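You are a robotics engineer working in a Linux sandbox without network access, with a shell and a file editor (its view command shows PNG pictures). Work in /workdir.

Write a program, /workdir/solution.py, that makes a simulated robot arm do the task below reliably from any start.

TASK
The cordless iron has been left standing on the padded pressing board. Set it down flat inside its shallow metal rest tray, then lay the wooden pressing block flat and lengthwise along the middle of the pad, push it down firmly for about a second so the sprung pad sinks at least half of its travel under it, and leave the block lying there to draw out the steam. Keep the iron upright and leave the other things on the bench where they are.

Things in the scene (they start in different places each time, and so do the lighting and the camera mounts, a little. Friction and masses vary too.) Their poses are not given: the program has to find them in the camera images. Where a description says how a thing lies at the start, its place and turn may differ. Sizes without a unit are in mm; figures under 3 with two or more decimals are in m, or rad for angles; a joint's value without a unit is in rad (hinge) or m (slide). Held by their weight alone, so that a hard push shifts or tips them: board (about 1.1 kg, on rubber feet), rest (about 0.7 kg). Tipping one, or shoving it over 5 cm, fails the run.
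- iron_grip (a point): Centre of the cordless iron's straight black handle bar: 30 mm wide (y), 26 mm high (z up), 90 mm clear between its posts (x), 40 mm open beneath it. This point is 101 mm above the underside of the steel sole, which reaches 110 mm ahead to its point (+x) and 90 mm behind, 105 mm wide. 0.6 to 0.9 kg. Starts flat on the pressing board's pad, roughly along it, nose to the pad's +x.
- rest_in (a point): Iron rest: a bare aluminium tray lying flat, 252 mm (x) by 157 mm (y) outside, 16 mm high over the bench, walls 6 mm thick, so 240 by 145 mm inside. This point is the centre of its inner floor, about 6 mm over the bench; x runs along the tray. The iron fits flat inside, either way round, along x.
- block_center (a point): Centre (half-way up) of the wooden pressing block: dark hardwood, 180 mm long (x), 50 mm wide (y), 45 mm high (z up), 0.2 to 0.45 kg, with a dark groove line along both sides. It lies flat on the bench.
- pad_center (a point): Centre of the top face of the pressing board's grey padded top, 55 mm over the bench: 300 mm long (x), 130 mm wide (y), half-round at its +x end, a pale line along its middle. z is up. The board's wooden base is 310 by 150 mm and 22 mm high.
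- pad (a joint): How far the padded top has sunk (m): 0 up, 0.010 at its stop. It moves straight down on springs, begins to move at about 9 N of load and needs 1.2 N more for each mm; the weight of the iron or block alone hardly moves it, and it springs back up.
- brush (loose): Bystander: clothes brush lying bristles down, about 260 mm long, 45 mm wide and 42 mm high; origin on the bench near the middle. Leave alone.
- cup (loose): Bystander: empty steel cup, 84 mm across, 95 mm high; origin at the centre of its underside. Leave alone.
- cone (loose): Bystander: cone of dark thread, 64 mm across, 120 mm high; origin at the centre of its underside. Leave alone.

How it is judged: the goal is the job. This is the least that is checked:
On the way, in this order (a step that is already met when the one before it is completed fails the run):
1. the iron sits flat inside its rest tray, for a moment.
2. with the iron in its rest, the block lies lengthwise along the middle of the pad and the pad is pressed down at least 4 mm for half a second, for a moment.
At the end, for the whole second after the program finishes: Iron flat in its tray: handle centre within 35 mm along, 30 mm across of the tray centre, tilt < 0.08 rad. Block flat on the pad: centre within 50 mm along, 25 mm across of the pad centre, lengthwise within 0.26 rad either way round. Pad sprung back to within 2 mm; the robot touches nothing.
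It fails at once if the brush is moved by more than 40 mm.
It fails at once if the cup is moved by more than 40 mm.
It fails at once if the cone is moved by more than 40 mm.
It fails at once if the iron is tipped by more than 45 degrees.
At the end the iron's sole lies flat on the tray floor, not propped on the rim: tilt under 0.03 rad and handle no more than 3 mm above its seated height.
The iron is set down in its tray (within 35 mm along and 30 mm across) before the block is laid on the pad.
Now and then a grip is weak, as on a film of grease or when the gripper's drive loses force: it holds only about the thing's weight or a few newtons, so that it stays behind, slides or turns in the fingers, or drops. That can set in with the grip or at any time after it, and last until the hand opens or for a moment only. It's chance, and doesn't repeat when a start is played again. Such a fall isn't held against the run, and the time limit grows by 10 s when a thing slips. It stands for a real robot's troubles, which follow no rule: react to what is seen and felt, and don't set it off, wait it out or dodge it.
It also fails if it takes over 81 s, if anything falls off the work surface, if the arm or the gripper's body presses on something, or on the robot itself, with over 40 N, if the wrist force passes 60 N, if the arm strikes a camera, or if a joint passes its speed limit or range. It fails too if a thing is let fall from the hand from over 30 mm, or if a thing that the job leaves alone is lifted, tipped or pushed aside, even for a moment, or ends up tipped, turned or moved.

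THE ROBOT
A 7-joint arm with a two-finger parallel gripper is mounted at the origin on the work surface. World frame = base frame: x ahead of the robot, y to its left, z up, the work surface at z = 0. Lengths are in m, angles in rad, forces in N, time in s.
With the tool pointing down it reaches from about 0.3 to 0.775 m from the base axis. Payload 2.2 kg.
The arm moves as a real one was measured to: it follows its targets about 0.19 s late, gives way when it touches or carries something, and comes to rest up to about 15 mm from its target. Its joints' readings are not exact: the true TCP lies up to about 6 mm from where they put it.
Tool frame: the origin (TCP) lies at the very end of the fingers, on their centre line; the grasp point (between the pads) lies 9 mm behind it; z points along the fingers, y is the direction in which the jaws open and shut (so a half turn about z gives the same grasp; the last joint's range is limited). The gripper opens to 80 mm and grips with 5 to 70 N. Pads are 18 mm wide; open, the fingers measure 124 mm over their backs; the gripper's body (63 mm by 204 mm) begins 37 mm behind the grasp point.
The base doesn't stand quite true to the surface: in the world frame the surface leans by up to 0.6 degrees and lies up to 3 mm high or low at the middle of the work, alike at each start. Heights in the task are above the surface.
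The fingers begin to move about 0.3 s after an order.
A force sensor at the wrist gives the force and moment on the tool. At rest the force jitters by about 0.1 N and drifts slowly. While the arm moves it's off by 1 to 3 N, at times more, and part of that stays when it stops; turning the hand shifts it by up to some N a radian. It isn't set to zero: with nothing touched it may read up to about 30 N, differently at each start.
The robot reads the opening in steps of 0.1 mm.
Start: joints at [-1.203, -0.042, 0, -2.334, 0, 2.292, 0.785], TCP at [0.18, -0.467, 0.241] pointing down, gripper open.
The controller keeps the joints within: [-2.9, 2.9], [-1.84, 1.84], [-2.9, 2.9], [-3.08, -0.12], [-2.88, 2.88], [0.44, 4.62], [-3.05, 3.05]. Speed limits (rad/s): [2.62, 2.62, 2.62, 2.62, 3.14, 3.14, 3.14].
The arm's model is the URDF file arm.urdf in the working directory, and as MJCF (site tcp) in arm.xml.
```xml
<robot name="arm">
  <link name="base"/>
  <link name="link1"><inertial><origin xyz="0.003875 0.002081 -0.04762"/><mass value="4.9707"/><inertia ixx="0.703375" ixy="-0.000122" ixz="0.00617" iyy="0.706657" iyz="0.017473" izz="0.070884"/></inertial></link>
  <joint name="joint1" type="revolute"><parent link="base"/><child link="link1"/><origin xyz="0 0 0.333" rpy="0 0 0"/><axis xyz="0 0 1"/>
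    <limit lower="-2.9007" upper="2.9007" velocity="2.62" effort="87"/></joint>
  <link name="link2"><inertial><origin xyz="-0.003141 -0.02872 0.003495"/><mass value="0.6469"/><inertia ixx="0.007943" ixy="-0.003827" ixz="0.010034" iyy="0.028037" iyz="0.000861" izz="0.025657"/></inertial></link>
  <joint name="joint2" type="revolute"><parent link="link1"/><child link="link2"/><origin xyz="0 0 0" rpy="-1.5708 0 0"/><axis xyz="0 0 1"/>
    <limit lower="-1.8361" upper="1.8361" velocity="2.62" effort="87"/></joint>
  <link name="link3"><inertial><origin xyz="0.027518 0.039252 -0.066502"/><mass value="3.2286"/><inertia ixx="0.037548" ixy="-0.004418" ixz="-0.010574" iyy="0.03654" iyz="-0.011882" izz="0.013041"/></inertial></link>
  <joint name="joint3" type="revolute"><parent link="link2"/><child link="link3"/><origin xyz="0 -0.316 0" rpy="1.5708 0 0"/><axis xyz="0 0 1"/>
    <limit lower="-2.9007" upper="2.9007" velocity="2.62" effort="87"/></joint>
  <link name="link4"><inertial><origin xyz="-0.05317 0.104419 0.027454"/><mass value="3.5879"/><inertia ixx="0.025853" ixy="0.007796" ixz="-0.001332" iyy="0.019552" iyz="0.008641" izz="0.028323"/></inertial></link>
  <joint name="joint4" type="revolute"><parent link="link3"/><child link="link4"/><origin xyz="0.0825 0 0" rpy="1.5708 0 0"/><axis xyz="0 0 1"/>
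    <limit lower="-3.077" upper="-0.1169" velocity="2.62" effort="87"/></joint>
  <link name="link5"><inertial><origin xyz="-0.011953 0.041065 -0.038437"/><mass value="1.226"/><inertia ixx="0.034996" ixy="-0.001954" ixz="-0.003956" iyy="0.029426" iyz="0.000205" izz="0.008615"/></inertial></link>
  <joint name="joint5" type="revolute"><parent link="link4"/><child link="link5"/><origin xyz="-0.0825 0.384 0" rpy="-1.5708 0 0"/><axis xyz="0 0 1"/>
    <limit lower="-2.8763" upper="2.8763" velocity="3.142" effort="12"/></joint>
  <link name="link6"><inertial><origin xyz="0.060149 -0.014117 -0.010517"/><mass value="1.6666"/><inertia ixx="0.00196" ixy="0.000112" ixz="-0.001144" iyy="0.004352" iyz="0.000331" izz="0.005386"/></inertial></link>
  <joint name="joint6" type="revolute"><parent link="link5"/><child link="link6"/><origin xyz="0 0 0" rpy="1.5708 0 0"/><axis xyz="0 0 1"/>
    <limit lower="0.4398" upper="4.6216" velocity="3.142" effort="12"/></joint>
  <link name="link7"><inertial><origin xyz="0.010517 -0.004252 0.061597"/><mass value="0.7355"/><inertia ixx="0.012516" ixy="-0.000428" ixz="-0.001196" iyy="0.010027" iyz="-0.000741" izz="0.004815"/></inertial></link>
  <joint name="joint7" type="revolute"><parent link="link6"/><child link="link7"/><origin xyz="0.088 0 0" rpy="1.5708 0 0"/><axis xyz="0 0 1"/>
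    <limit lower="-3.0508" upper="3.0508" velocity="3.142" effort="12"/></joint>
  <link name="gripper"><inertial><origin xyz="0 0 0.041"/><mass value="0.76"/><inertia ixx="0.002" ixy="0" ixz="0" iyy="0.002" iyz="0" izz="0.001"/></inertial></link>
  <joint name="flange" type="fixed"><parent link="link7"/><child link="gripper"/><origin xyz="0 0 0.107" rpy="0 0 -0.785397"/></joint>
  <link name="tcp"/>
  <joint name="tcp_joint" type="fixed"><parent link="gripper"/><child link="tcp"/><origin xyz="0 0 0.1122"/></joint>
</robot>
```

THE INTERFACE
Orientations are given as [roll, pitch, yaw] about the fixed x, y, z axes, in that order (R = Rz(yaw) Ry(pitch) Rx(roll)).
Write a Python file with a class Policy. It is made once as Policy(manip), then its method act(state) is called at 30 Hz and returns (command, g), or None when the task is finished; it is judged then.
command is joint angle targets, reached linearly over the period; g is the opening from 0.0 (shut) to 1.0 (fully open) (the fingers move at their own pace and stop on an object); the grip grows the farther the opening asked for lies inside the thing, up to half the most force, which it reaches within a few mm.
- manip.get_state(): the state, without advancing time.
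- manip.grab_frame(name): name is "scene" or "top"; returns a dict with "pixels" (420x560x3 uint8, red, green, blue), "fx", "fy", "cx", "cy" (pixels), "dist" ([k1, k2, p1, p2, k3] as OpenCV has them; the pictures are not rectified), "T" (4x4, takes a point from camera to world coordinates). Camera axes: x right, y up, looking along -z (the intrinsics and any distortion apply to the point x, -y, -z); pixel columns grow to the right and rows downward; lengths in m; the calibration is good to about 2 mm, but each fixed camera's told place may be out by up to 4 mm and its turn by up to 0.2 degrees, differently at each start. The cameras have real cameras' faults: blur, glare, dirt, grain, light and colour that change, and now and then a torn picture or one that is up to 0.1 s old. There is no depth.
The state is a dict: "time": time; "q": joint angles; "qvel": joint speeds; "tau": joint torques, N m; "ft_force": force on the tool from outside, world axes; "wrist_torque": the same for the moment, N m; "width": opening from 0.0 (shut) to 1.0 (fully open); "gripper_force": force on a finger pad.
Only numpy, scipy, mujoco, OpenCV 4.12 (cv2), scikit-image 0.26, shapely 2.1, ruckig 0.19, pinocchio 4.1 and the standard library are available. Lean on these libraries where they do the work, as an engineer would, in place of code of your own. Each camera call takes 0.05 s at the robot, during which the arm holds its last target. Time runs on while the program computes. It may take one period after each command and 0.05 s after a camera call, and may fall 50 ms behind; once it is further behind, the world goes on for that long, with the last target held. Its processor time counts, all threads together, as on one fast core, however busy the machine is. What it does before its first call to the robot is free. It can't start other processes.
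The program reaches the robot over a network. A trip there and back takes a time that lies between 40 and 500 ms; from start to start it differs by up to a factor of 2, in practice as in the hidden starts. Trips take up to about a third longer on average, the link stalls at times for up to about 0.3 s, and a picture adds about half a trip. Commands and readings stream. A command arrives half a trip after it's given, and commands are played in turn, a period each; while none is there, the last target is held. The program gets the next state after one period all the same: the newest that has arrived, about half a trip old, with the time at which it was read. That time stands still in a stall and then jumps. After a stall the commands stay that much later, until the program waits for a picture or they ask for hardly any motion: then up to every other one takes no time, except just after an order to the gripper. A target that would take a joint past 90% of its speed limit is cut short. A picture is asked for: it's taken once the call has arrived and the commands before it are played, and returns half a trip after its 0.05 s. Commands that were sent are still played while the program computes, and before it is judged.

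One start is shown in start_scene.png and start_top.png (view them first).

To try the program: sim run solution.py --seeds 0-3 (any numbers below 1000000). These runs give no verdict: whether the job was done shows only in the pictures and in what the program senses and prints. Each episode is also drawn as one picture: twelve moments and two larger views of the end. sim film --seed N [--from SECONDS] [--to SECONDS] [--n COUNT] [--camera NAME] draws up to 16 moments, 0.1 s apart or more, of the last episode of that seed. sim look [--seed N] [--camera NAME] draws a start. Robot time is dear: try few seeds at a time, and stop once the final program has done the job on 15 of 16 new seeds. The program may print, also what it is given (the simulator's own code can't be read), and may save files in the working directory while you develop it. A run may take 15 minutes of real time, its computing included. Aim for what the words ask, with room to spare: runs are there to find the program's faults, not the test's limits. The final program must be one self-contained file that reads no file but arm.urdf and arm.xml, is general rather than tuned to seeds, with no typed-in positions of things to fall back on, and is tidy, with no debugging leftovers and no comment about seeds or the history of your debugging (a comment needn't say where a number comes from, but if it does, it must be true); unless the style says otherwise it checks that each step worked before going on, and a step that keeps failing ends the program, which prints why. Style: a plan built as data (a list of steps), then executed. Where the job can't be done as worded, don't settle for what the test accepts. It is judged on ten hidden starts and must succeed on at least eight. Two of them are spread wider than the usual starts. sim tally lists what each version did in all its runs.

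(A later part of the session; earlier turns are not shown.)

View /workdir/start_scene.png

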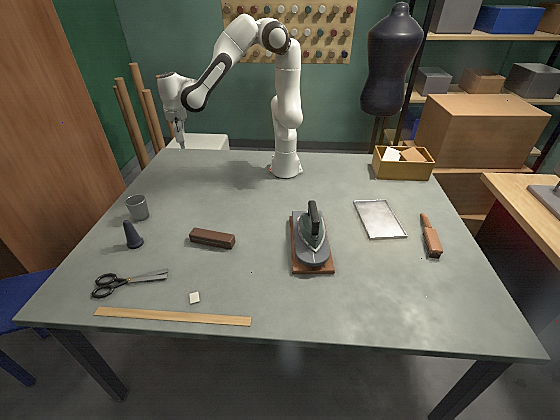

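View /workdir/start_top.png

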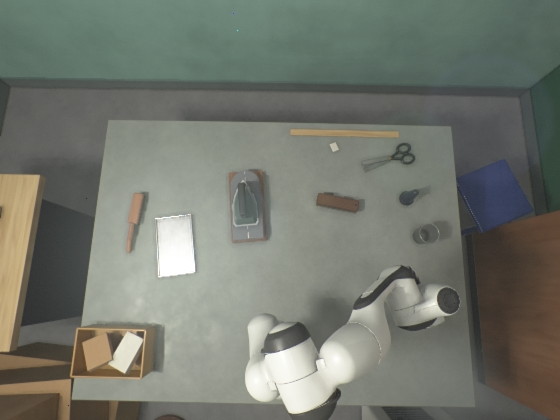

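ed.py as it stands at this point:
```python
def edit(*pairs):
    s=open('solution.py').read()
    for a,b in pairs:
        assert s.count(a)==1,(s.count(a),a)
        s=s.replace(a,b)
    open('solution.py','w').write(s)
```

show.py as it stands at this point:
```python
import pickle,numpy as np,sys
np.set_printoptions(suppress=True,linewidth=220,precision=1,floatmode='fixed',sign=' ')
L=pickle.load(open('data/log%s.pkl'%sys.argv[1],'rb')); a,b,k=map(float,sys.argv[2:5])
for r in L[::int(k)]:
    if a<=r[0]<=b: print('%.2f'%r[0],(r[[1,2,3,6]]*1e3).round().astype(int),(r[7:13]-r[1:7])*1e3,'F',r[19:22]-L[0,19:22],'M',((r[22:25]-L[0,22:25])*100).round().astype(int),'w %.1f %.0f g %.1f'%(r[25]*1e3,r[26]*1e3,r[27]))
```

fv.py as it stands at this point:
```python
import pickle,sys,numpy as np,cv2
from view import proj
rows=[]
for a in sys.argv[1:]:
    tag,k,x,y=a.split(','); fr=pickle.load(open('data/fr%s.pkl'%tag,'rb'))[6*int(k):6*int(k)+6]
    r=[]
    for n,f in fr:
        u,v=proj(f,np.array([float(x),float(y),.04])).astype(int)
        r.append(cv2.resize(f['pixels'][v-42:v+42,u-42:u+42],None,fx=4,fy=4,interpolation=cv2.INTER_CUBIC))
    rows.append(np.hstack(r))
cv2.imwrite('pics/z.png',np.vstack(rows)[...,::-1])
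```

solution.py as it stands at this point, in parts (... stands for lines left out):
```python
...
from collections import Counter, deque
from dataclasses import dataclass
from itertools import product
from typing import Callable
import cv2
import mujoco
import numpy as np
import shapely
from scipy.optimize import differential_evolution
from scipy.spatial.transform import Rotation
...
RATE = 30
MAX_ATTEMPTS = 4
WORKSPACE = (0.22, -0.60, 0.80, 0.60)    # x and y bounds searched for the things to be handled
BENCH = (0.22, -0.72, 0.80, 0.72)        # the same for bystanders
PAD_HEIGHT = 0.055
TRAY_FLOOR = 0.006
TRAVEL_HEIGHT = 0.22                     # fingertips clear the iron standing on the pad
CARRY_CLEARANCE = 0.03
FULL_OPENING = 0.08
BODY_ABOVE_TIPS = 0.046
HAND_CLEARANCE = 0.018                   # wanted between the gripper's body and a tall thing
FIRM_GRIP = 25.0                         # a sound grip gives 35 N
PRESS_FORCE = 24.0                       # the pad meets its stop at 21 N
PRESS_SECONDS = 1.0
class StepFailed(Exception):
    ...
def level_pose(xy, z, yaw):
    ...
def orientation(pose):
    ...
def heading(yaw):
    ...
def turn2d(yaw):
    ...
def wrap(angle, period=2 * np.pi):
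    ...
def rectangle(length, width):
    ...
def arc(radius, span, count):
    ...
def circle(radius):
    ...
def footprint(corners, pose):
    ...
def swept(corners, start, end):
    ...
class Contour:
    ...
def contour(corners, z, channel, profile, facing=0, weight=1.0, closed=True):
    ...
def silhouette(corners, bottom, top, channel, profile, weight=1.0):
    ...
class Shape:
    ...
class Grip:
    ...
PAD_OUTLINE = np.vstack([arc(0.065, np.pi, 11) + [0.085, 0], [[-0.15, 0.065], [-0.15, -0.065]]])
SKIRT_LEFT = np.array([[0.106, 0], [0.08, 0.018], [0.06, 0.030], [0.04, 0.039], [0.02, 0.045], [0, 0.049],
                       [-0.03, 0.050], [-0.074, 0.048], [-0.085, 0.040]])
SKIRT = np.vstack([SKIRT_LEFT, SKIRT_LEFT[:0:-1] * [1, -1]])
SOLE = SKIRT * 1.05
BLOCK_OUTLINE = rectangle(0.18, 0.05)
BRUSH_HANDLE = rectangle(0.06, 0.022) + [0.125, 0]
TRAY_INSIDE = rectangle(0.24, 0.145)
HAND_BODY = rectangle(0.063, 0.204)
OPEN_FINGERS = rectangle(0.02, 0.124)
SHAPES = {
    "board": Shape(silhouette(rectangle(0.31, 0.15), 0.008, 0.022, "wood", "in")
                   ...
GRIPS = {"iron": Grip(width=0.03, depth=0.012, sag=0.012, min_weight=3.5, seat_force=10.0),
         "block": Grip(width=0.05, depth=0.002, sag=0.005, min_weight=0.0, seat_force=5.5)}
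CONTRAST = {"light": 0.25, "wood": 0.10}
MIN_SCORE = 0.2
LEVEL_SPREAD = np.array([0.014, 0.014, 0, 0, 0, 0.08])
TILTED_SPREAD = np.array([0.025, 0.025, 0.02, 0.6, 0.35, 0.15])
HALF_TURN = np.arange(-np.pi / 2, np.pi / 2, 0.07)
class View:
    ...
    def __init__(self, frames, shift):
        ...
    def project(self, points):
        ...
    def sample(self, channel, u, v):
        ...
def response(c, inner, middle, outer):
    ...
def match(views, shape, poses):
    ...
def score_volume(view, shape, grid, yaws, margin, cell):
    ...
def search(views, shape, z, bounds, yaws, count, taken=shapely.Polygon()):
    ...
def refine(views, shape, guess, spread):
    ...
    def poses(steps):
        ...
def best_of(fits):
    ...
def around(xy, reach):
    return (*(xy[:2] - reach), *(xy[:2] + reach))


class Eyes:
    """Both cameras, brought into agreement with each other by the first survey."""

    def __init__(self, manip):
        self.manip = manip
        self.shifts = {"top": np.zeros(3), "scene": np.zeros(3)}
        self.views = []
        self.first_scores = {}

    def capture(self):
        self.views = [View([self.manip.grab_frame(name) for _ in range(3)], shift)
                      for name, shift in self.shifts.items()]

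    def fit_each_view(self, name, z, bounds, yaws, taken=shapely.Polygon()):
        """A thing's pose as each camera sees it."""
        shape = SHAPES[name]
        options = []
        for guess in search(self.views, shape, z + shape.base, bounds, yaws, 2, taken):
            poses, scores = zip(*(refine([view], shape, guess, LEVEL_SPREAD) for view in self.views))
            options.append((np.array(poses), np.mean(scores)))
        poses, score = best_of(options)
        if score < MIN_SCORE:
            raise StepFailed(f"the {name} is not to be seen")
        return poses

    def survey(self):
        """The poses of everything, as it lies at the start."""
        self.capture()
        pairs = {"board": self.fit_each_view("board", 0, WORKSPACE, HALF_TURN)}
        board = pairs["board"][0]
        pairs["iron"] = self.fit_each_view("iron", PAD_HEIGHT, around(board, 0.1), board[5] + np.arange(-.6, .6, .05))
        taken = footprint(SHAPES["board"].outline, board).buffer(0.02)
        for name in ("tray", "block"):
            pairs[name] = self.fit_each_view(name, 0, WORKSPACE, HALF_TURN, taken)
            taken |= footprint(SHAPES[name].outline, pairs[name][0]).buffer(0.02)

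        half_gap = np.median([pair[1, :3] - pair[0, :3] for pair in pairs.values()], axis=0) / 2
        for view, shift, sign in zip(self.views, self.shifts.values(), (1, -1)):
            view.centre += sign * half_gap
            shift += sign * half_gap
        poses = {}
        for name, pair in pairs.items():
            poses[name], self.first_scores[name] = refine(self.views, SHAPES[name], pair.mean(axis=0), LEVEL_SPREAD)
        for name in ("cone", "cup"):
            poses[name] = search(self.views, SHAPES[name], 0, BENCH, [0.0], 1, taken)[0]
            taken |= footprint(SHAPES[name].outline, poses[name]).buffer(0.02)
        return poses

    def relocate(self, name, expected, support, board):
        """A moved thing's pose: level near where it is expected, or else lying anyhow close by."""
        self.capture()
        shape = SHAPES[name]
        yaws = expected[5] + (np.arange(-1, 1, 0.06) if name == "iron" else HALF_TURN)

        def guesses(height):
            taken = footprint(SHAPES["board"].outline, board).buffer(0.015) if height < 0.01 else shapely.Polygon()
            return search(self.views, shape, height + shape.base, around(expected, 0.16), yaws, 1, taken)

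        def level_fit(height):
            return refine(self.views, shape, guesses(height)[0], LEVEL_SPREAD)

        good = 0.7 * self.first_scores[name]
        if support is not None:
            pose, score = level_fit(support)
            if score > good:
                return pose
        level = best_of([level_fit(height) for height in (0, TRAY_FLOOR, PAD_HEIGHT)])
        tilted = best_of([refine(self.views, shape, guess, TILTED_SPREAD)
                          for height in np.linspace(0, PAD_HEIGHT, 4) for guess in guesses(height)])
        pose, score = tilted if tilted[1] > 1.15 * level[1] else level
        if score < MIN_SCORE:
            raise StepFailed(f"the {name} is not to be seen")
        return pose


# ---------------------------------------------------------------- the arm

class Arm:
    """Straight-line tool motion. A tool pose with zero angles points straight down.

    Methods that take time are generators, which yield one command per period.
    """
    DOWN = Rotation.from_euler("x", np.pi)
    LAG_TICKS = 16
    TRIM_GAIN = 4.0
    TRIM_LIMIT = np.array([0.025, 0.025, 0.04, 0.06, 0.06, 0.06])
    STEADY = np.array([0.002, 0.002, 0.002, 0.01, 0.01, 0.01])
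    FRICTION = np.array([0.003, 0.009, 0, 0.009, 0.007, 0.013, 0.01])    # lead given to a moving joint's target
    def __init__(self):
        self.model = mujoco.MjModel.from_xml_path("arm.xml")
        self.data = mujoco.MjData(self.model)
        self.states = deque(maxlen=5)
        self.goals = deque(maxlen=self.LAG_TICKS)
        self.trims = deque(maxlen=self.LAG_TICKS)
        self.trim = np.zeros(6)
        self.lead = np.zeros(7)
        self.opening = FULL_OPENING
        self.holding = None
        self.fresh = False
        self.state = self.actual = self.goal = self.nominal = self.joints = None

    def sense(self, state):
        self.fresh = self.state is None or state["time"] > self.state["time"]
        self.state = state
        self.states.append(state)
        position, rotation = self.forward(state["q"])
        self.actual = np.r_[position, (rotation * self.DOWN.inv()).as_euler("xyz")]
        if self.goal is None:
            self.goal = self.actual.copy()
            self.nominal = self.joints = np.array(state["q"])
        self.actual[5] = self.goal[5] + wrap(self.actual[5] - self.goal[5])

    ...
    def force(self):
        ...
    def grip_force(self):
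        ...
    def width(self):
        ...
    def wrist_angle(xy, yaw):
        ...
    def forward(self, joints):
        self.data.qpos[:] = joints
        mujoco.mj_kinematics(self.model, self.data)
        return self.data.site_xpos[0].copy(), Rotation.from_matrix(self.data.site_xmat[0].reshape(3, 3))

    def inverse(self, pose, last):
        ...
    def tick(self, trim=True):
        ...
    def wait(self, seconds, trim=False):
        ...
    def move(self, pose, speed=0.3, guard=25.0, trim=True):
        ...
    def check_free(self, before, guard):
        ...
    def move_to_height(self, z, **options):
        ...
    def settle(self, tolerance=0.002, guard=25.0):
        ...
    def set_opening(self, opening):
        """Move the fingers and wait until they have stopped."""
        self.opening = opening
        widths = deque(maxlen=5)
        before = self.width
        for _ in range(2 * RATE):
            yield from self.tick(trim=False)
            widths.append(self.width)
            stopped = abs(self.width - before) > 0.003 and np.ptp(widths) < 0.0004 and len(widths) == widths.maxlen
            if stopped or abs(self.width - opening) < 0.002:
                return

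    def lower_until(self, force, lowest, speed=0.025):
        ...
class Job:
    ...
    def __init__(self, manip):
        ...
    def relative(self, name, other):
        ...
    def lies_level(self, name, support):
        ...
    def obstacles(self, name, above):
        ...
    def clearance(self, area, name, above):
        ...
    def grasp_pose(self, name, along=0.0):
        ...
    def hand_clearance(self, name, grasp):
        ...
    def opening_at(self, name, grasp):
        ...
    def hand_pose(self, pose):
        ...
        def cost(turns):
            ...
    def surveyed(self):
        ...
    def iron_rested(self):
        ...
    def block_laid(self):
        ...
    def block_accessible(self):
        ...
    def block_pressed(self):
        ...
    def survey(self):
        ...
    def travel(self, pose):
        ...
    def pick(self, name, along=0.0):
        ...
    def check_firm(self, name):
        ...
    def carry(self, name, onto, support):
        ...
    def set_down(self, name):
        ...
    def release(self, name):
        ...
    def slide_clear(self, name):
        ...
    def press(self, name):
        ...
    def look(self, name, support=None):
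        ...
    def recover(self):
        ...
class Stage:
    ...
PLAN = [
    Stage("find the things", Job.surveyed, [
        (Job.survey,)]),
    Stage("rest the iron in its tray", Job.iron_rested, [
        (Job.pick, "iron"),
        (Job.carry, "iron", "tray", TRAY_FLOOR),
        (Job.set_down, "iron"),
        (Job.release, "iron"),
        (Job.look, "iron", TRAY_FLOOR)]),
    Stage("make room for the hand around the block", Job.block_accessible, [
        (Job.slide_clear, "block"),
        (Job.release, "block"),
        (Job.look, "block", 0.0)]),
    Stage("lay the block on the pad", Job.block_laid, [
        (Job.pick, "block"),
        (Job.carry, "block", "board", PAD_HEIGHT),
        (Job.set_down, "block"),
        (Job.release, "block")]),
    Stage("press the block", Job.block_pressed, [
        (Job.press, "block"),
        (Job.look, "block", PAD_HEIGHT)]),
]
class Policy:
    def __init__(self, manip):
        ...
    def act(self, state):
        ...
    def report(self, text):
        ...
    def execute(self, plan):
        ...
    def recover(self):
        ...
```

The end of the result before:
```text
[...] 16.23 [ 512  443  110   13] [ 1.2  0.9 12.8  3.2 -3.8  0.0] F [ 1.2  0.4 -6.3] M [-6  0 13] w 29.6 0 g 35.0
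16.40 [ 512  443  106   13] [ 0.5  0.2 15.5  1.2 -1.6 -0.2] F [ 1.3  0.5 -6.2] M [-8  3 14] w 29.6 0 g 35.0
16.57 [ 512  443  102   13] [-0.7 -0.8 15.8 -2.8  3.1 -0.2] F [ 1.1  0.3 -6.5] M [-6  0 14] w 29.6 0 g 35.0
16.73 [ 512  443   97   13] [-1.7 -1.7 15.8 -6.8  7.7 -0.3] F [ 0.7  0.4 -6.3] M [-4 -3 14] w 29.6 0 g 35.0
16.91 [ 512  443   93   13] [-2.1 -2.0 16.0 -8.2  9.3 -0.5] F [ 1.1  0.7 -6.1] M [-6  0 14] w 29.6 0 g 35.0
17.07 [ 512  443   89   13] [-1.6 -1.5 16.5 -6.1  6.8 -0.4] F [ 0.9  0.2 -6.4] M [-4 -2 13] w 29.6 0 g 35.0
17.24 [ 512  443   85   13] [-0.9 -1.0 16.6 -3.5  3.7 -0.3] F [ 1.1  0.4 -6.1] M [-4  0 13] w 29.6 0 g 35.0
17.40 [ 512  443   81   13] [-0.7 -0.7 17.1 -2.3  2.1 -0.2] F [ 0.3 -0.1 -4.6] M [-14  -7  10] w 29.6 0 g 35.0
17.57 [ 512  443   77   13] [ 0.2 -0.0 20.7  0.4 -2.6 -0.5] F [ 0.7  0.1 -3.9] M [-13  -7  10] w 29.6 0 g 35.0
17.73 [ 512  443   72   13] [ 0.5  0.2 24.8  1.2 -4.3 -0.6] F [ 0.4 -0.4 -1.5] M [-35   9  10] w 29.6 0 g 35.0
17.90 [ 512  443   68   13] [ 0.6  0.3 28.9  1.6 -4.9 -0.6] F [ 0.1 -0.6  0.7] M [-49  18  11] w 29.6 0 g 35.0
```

```bash
cd /workdir; python3 - <<'E'
from ed import edit
edit(('''        self.states.append(state)
''','''        if self.fresh:
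            self.states.append(state)
'''),
('''        widths = deque(maxlen=5)
''',''),
('''            widths.append(self.width)
            stopped = abs(self.width - before) > 0.003 and np.ptp(widths) < 0.0004 and len(widths) == widths.maxlen
''','''            travel = np.ptp([state["width"] for state in self.states]) * FULL_OPENING
            stopped = abs(self.width - before) > 0.003 and travel < 0.0004
'''),
('self.states = deque(maxlen=5)','self.states = deque(maxlen=5)    # the latest distinct readings'))
E
cat > off.py <<'E'
import pickle,glob,numpy as np
np.set_printoptions(suppress=True,precision=1,linewidth=200)
A=[];B=[]
for f in sorted(glob.glob('data/log*.pkl'))[2:]:
    L=pickle.load(open(f,'rb'))
    for i in np.flatnonzero((L[1:,26]==0)&(L[:-1,26]>.06)):
        seg=L[i:i+45]; wf=seg[:,25].min()
        if wf<.025: continue
        h=np.array([np.cos(seg[0,6]),np.sin(seg[0,6])]); n=np.array([-h[1],h[0]])
        m=(seg[:,22:24]-seg[4:11,22:24].mean(0))@h
        k=np.flatnonzero((seg[:,27]>.1)&(seg[:,25]>wf+.0015))
        if len(k): o=(seg[k[0],25]+.0015-wf)/2*np.sign(m[k].sum())
        else: o=0
        # object minus reported hand position minus planned
        d=(o+(seg[12,7:9]-seg[12,1:3])@n)*1e3
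        print(f[8:23],'iron ' if wf<.04 else 'block',seg[0,1:3]*1e3,'n',n*10,'off %.1f'%d)
        A.append(np.r_[n,n@seg[0,1:3]-n[0]*.5,n@[-seg[0,2],seg[0,1]-.5]]);B.append(d)
A,B=np.array(A),np.array(B)
for k in (2,3,4):
    x=np.linalg.lstsq(A[:,:k],B,rcond=None)[0]; print(x,'rms',np.sqrt(np.mean(B**2)).round(1),'->',np.std(A[:,:k]@x-B).round(1),np.abs(A[:,:k]@x-B).max().round(1))
E
python3 off.py
```

```text
218866591_19464 iron  [482.9 -70. ] n [2.8 9.6] off -1.1
218866591_19464 block [ 392.1 -422.1] n [7.5 6.7] off -2.9
218866618_19460 iron  [ 526.4 -113.3] n [-2.1  9.8] off -6.7
218866618_19460 block [557.4 251.7] n [-10.    0.5] off -0.6
218866637_19457 iron  [583.6 -67.6] n [2.7 9.6] off -4.1
218866637_19457 block [454.2 341.7] n [-8.8 -4.8] off -2.4
218866645_19458 iron  [691.1  -3.8] n [2.5 9.7] off -2.6
218866645_19458 block [ 475.1 -382.3] n [-8.2  5.8] off -4.1
219041079_25339 iron  [482.9 -70. ] n [2.8 9.6] off -1.2
219041079_25339 block [ 392.1 -422.1] n [7.5 6.7] off 0.3
219041087_25338 iron  [581.   26.2] n [ 0.6 10. ] off -8.2
219041087_25338 block [503.3 295. ] n [-10.   0.] off -7.7
219041095_25340 iron  [545.1  48.1] n [1.8 9.8] off -6.6
219041095_25340 block [ 466.1 -367.6] n [3.9 9.2] off -11.3
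219041292_25342 iron  [ 476.  -110.4] n [1.2 9.9] off -6.0
219041292_25342 iron  [ 476.6 -106.4] n [1.1 9.9] off -6.2
219041292_25342 block [ 465.  -416.9] n [5.2 8.5] off -8.7
[ 3.2 -6.2] rms 5.7 -> 3.1 6.8
[ 3.5 -5.3  7.5] rms 5.7 -> 2.9 5.2
[ 3.3 -5.3  5.8 -3.9] rms 5.7 -> 2.8 5.3
```

```bash
cd /workdir; python3 - <<'E'
from ed import edit
edit(('''    LAG_TICKS = 16
''','''    OFFSET = np.array([-0.002, 0.005, 0])    # true tool position less the computed one, measured by touching things
    LAG_TICKS = 16
'''),('return self.data.site_xpos[0].copy(), Rot','return self.data.site_xpos[0] + self.OFFSET, Rot'))
E
cat > drop.py <<'E'

_Q=Policy
class Policy(_Q):
    done=None
    def act(s,st):
        r=_Q.act(s,st); j=s.job; a=j.arm
        if s.done is None: s.done={}; s.n=0
        if r and a.holding in DROP and a.holding not in s.done:
            b=j.poses['board']; d=abs(((a.actual[:2]-b[:2])@turn2d(b[5]))[1])
            if (d>DROP['iron'] if a.holding=='iron' else d<DROP['block']):
                s.done[a.holding]=1; s.n=5; s.g=GRIPS[a.holding].width/.08+.06; print('   %.1f INJECTED DROP'%st['time'],d)
        if r and s.n>0: s.n-=1; return r[0],s.g
        return r
E
(cat solution.py hook.py; echo "DROP={'iron':.005,'block':.19}"; cat drop.py) > dev.py; sim run dev.py --seeds 40-43
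```

```text
seed 40: ran (79.81 s, 2.95 s of it while the program computed)
  peaks (forces smoothed over 0.04 s; joint_speed as a share of its limit): {'wrist_N': 25.55, 'joint_speed': 0.38}
  printed:
    TAG 219203934_31446
      0.0 s  find the things
      0.0 s  rest the iron in its tray
    board[ 0.516 -0.037 -0.219] iron[ 0.522 -0.032 -0.259] tray[ 0.531 -0.363 -0.318] block[0.449 0.401 0.801] cone[ 0.55  -0.555  0.   ] cup[ 0.42  -0.605  0.   ]
       9.3 first touch w 29.6 err [-0.737  0.405  1.125]
       9.4 INJECTED DROP 0.006257996199997624
     10.2 s  failed: the iron slipped out of the fingers
       saw iron [ 0.523 -0.032  0.156  0.     0.    -0.259] score 0.45/0.46 rel [-0.112  0.312  0.06 ]
     13.6 s  rest the iron in its tray
       22.4 first touch w 29.6 err [-1.279  0.028  1.213]
       30.7 lowered True z 0.0959 xy err [ 1.076 -0.803] w 29.6
       saw iron [ 0.529 -0.359  0.107  0.     0.    -0.323] score 0.39/0.46 rel [-0.004  0.004 -0.005]
     36.1 s  lay the block on the pad
       43.7 first touch w 53.7 err [1.895 1.507 0.225]
       46.6 INJECTED DROP 0.17953772163353693
     47.5 s  failed: the block slipped out of the fingers
       saw block [ 0.51   0.005  0.093 -0.276  0.346 -0.17 ] score 0.52/0.55 rel [-0.015  0.04   0.049]
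     51.3 s  lay the block on the pad
       60.5 first touch w 53.7 err [-2.164 -0.611  0.734]
       66.3 lowered True z 0.0937 xy err [0.914 0.471] w 49.8
     67.8 s  press the block
       70.9 lowered True z 0.0987 xy err [-2.468  1.407] w 0.5
    pressed with 24 N; the pad sank 10 mm
       saw block [ 0.528 -0.043  0.077  0.     0.    -0.222] score 0.55/0.55 rel [ 0.013 -0.003 -0.003]
     77.6 s  done
seed 41: stopped at 91.01 s: out of time (91.01 s, 3.21 s of it while the program computed)
  peaks (forces smoothed over 0.04 s; joint_speed as a share of its limit): {'wrist_N': 25.75, 'joint_speed': 0.46}
  printed:
    TAG 219204113_31447
      0.0 s  find the things
      0.0 s  rest the iron in its tray
    board[0.494 0.044 0.161] iron[0.512 0.043 0.176] tray[0.432 0.292 0.292] block[ 0.522 -0.245 -0.367] cone[ 0.585 -0.575  0.   ] cup[ 0.485 -0.585  0.   ]
       9.3 first touch w 31.4 err [-0.973 -0.013  1.218]
       11.1 INJECTED DROP 0.008284801038049506
     11.8 s  failed: the iron slipped out of the fingers
       saw iron [0.466 0.179 0.101 0.    0.    0.23 ] score 0.48/0.50 rel [ 0.    -0.118 -0.061]
     15.2 s  rest the iron in its tray
       24.3 first touch w 29.6 err [-0.742 -0.21   0.912]
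     25.2 s  failed: the iron slipped out of the fingers
       saw iron [0.468 0.18  0.101 0.    0.    0.224] score 0.48/0.50 rel [ 0.002 -0.118 -0.067]
     28.5 s  rest the iron in its tray
       38.0 first touch w 29.7 err [-0.641 -0.539  1.164]
       45.5 lowered True z 0.0958 xy err [1.053 0.415] w 29.6
       saw iron [0.424 0.289 0.107 0.    0.    0.286] score 0.40/0.50 rel [-0.008 -0.001 -0.005]
     50.4 s  lay the block on the pad
       58.1 first touch w 53.7 err [ 1.885 -0.907 -0.113]
       60.6 INJECTED DROP 0.18222674761129015
     61.7 s  failed: the block slipped out of the fingers
       saw block [ 0.5   -0.008  0.077  0.     0.     0.092] score 0.51/0.57 rel [-0.003 -0.052 -0.069]
     65.4 s  lay the block on the pad
       74.7 first touch w 52.0 err [-0.385 -0.327  0.83 ]
       78.9 lowered True z 0.0763 xy err [ 0.879 -1.053] w 49.6
     80.3 s  press the block
       83.8 lowered True z 0.0984 xy err [-3.504 -0.314] w 0.5
    pressed with 25 N; the pad sank 10 mm
seed 42: ran (79.58 s, 3.36 s of it while the program computed)
  peaks (forces smoothed over 0.04 s; joint_speed as a share of its limit): {'wrist_N': 25.39, 'joint_speed': 0.35}
  printed:
    TAG 219203792_31451
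      0.0 s  find the things
      0.0 s  rest the iron in its tray
    board[ 0.582 -0.081  0.105] iron[ 0.536 -0.078  0.158] tray[ 0.503 -0.379  0.339] block[0.439 0.417 1.05 ] cone[ 0.55 -0.53  0.  ] cup[ 0.44  -0.575  0.   ]
       9.4 first touch w 32.2 err [-0.637  0.359  0.884]
       9.6 INJECTED DROP 0.00803596700500023
     10.4 s  failed: the iron slipped out of the fingers
       saw iron [ 0.537 -0.081  0.156  0.     0.     0.139] score 0.49/0.50 rel [ 0.131  0.27  -0.199]
     13.7 s  rest the iron in its tray
       22.8 first touch w 35.5 err [-0.827 -0.23   1.039]
       30.5 lowered True z 0.0952 xy err [ 1.192 -0.476] w 29.6
       saw iron [ 0.498 -0.384  0.107  0.     0.     0.334] score 0.39/0.50 rel [-0.007 -0.004 -0.004]
     35.6 s  lay the block on the pad
       43.3 first touch w 55.3 err [1.716 1.293 0.268]
       46.6 INJECTED DROP 0.18334206901593406
     47.6 s  failed: the block slipped out of the fingers
       saw block [ 0.571 -0.036  0.073  0.341  0.09   0.14 ] score 0.57/0.61 rel [-0.006  0.046  0.036]
     51.4 s  lay the block on the pad
       60.5 first touch w 80.0 err [-1.942  0.689  1.372]
       66.1 lowered True z 0.0785 xy err [ 1.721 -0.068] w 57.3
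     67.5 s  press the block
       70.4 lowered True z 0.0993 xy err [-3.092  0.747] w 0.5
    pressed with 23 N; the pad sank 10 mm
       saw block [ 0.582 -0.088  0.077  0.     0.     0.15 ] score 0.49/0.61 rel [-0.    -0.007  0.046]
     77.3 s  done
seed 43: ran (94.05 s, 4.42 s of it while the program computed)
  peaks (forces smoothed over 0.04 s; joint_speed as a share of its limit): {'wrist_N': 25.79, 'joint_speed': 0.37}
  printed:
    TAG 219203891_31449
      0.0 s  find the things
      0.0 s  rest the iron in its tray
    board[ 0.541 -0.038  0.171] iron[ 0.533 -0.043  0.135] tray[ 0.449 -0.367  0.309] block[ 0.502  0.239 -0.267] cone[ 0.535 -0.565  0.   ] cup[ 0.43 -0.54  0.  ]
       9.3 first touch w 31.4 err [-0.701  0.19   1.155]
       10.2 INJECTED DROP 0.005141997006184788
     11.0 s  failed: the iron slipped out of the fingers
       saw iron [ 0.537 -0.043  0.156  0.     0.     0.108] score 0.48/0.50 rel [ 0.183  0.282 -0.201]
     14.5 s  rest the iron in its tray
       23.4 first touch w 29.7 err [-0.895 -0.437  1.062]
     24.2 s  failed: the iron slipped out of the fingers
       saw iron [ 0.537 -0.042  0.156  0.     0.     0.104] score 0.49/0.50 rel [ 0.183  0.282 -0.206]
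     27.6 s  rest the iron in its tray
       36.5 first touch w 30.5 err [-0.79   0.184  0.919]
       44.3 lowered True z 0.0944 xy err [ 0.689 -0.496] w 29.6
       saw iron [ 0.445 -0.367  0.107  0.     0.     0.284] score 0.32/0.50 rel [-0.004  0.001 -0.025]
     49.5 s  lay the block on the pad
       58.2 first touch w 53.7 err [ 1.222  0.462 -0.6  ]
       60.6 INJECTED DROP 0.18914439023659607
     61.5 s  failed: the block slipped out of the fingers
       saw block [0.536 0.008 0.077 0.    0.    0.103] score 0.44/0.57 rel [ 0.003  0.046 -0.069]
     65.3 s  lay the block on the pad
       75.1 first touch w 50.4 err [-0.388  0.202  0.835]
       79.6 lowered True z 0.0727 xy err [2.333 1.341] w 49.5
     81.1 s  press the block
       84.9 lowered True z 0.0992 xy err [-3.633  0.231] w 0.5
    pressed with 25 N; the pad sank 10 mm
       saw block [ 0.556 -0.039  0.077  0.     0.     0.161] score 0.49/0.57 rel [ 0.015 -0.004 -0.01 ]
     91.8 s  done
seed 40 drawn, picture: /workdir/pics/film_51_40.png
seed 41 drawn, picture: /workdir/pics/film_51_41.png
seed 42 drawn, picture: /workdir/pics/film_51_42.png
seed 43 drawn, picture: /workdir/pics/film_51_43.png
4 run
```

```bash
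cd /workdir; python3 show.py 219204113_31447 24 25.6 3; echo; python3 show.py 219203891_31449 23.2 24.6 3; echo;  python3 show.py 219203891_31449 74.5 80 10; python3 fv.py 219203934_31446,3,.51,0 219203792_31451,3,.57,-.04 219203891_31449,4,.54,0; sim film --seed 40 --from 57 --to 68 --n 12
```

View /workdir/pics/z.png

```text
24.00 [ 466  179   89  230] [-0.8 -0.2  0.9 -0.6  0.3  0.0] F [ 0.2 -0.8 -0.1] M [-2 15 -4] w 56.9 0 g 0.0
24.10 [ 466  179   89  230] [-0.8 -0.2  0.9 -0.6  0.2  0.0] F [ 0.1 -0.9  0.1] M [-2 13 -3] w 47.0 0 g 0.0
24.20 [ 466  179   89  230] [-0.8 -0.2  0.9 -0.6  0.2  0.0] F [ 0.2 -0.8 -0.0] M [-2 14 -3] w 37.1 0 g 0.0
24.30 [ 466  179   89  230] [-0.7 -0.2  0.9 -0.6  0.1  0.2] F [-0.8 -0.4  0.8] M [-9 38 -1] w 29.6 0 g 35.0
24.40 [ 466  179   89  230] [-0.7 -0.2  0.9 -0.6  0.1  0.2] F [-1.0 -0.5  0.7] M [-10  34  -4] w 29.6 0 g 35.0
24.50 [ 466  179   90  230] [-0.7 -0.2  0.0 -0.7  0.1  0.7] F [ 0.1 -0.8  0.1] M [-18  12  -2] w 29.6 0 g 35.0
24.60 [ 466  179   95  230] [-0.6 -0.2 -4.9 -0.6 -0.2  1.1] F [-0.4 -1.0 -2.5] M [-24  16  -1] w 29.6 0 g 35.0
24.70 [ 466  179  105  230] [ -0.4  -0.2 -15.3  -0.6  -0.4   0.9] F [-0.2 -0.9 -3.5] M [-17  18  -4] w 29.6 0 g 35.0
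24.80 [ 466  179  120  230] [  0.1  -0.2 -29.8  -0.6  -1.5   0.7] F [-0.3 -1.0 -5.2] M [-15  18  -6] w 29.6 0 g 35.0
24.90 [ 466  179  137  230] [  0.6  -0.0 -44.0  -0.9   1.0   0.6] F [ 0.2 -1.0 -5.4] M [-13  15  -4] w 29.6 0 g 35.0
25.00 [ 466  179  153  230] [  1.3   0.2 -51.9  -1.4   4.9   0.6] F [-0.3 -0.9 -5.4] M [ 1 22 -5] w 29.5 0 g 35.0
25.09 [ 466  179  165  230] [  3.0   0.7 -51.2  -1.6   5.5   0.6] F [-0.5 -1.3 -1.6] M [-7 24 -5] w 26.6 0 g 0.0
25.20 [ 466  179  170  230] [  7.5   2.4 -33.4  -0.3  -4.3   0.8] F [ 0.8 -0.5  0.2] M [-1 12 -6] w 6.0 0 g 0.0
25.30 [ 466  179  170  230] [ 10.9   3.6 -10.6   1.0 -15.2   0.9] F [ 0.2 -1.0  0.7] M [-3 13 -4] w 0.7 0 g 0.0
25.40 [ 466  179  170  230] [ 12.2   4.1   6.8   2.2 -24.7   1.0] F [ 0.6 -0.7  1.1] M [-1 12 -3] w 0.5 0 g 0.0
25.50 [ 466  179  171  230] [ 12.1   4.0  14.9   2.8 -29.8   1.0] F [ 0.4 -0.7  0.9] M [-5 19 -3] w 0.5 0 g 0.0
25.60 [ 466  179  174  230] [ 11.9   4.0  12.4   2.8 -30.2   1.0] F [ 0.4 -0.8 -0.1] M [-3 16 -3] w 0.5 0 g 0.0

23.27 [537 -43 144 108] [-0.9 -0.4  1.0 -1.7  0.5  0.8] F [-1.2 -0.1  0.0] M [10 -8  1] w 37.9 0 g 0.0
23.37 [537 -43 144 108] [-0.9 -0.4  1.1 -1.7  0.3  0.7] F [-0.6  0.7 -1.1] M [ 35 -22 -27] w 29.7 0 g 34.6
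23.48 [537 -43 144 108] [-0.9 -0.4  1.0 -1.6  0.2 -0.3] F [-1.6 -1.0  0.8] M [-16   5  -3] w 29.7 0 g 34.6
23.57 [537 -43 145 108] [-0.8 -0.4 -0.2 -1.7  0.0 -0.3] F [-0.8  0.6 -0.2] M [  3 -19  -9] w 29.6 0 g 31.1
23.68 [537 -43 151 108] [-0.7 -0.3 -6.1 -1.7 -0.3 -1.1] F [-1.6 -0.3 -0.2] M [-18  -5  -5] w 29.6 0 g 27.8
23.77 [537 -43 161 108] [ -0.7  -0.3 -15.5  -1.8  -0.5  -1.3] F [-1.9 -0.5 -2.2] M [-17   4  -5] w 29.6 0 g 27.7
23.88 [537 -43 169 108] [  0.1  -0.4 -22.9  -2.3  -3.0  -1.5] F [-2.0  0.0 -3.2] M [-6  0 -6] w 29.6 0 g 27.7
23.93 [537 -43 174 108] [  1.1  -0.4 -24.3  -2.7  -5.5  -1.4] F [-2.1  0.2 -3.6] M [ 2 -6 -4] w 29.6 0 g 27.7
24.07 [537 -43 174 108] [  4.0  -0.1 -11.1  -3.5 -10.5  -0.6] F [-1.4  0.0 -2.6] M [21 -5 -2] w 29.4 0 g 27.7
24.18 [537 -43 174 108] [  6.3  -0.1   0.6  -4.7 -17.4  -0.4] F [-1.5  0.1  0.9] M [  6 -12   3] w 17.2 0 g 0.0
24.27 [537 -43 174 108] [  7.9  -0.2  10.3  -6.1 -24.8  -0.3] F [-1.3 -0.2  1.0] M [ 13 -11   0] w 2.7 0 g 0.0
24.38 [537 -43 174 108] [  8.0  -0.2  14.7  -6.7 -28.1  -0.3] F [-1.0  0.0  0.5] M [10 -8 -2] w 0.5 0 g 0.0
24.48 [537 -43 174 108] [  8.0  -0.2  15.3  -6.7 -28.4  -0.3] F [-1.3 -0.2 -0.4] M [11 -6 -1] w 0.5 0 g 0.0
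24.57 [537 -43 175 108] [  7.8  -0.2  14.2  -6.6 -27.8  -0.3] F [-1.2 -0.1  0.1] M [10 -6  0] w 0.5 0 g 0.0

74.80 [ 536    8   76  103] [-0.5 -0.0  0.8 -0.0  0.1 -0.9] F [-1.3  0.1 -0.2] M [ 10 -11   0] w 77.8 0 g 0.0
75.13 [ 536    8   76  103] [-0.4  0.3  0.8  0.3 -0.1 -0.7] F [-1.4 -0.2  0.1] M [ -8 -11   0] w 49.5 0 g 35.0
75.47 [ 536    8   86  103] [-0.3  0.3 -9.3  0.3 -0.2 -0.7] F [-1.8 -0.1 -1.0] M [ 1  2 -1] w 49.5 0 g 35.0
75.80 [ 536    8  105  103] [  2.5   0.4 -22.7   0.1  -3.9  -0.6] F [-1.0 -0.3 -3.7] M [  9 -11   0] w 49.5 0 g 35.0
76.13 [ 536    8  105  103] [ 4.2  0.5 -2.2  0.3 -6.8 -0.6] F [-1.2 -0.3 -2.5] M [  9 -11   0] w 49.5 0 g 35.0
76.46 [538  -9 105 128] [  1.3  17.3  -2.1   0.7  -2.4 -25.9] F [-1.3  0.1 -3.2] M [  8 -10   0] w 49.5 0 g 35.0
76.80 [541 -37 105 171] [ -1.3  32.9  -1.7   0.5  -2.9 -27.7] F [-1.9  0.9 -2.8] M [19 -7  0] w 49.5 0 g 35.0
77.13 [541 -38 106 171] [ 0.8  1.9  1.4 -0.4 -5.7  2.6] F [-1.0 -0.8 -3.1] M [  1 -10   3] w 49.5 0 g 35.0
77.47 [541 -38 106 171] [ 0.2  1.8  1.2  0.3 -3.3  5.3] F [-1.3 -0.1 -3.1] M [  9 -10   2] w 49.5 0 g 35.0
77.80 [541 -38  97 171] [-0.6  1.8  8.0  1.2  0.4  5.3] F [-1.3 -0.2 -2.7] M [  8 -11   0] w 49.5 0 g 35.0
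78.13 [541 -38  89 171] [-0.2  1.8  9.8  2.4  5.5  5.4] F [-1.4 -0.2 -2.7] M [ 10 -11   2] w 49.5 0 g 35.0
78.47 [541 -38  80 171] [ 1.2  1.6 10.3  0.5 -0.6  5.3] F [-1.0 -0.2 -2.8] M [  9 -12   3] w 49.5 0 g 35.0
78.80 [541 -38  72 171] [  0.3   1.6  10.3   0.8   1.2   5.3] F [-1.3 -0.4 -3.2] M [ 11 -10   1] w 49.5 0 g 35.0
79.12 [541 -38  64 171] [ 1.1  1.5 13.6 -0.4 -3.1  5.2] F [-2.3  0.0  0.4] M [  8  11   0] w 49.6 0 g 21.4
79.47 [541 -38  55 171] [ 2.1  1.4 19.7 -1.8 -8.0  5.2] F [-1.4  1.5  2.4] M [33 -2  0] w 49.6 0 g 21.4
79.79 [541 -38  53 171] [ 2.4  1.3 19.5 -2.2 -9.3  5.2] F [-4.2  0.8  7.1] M [15 50 -3] w 49.5 80 g 35.0
picture: /workdir/pics/part_0_40.png
```

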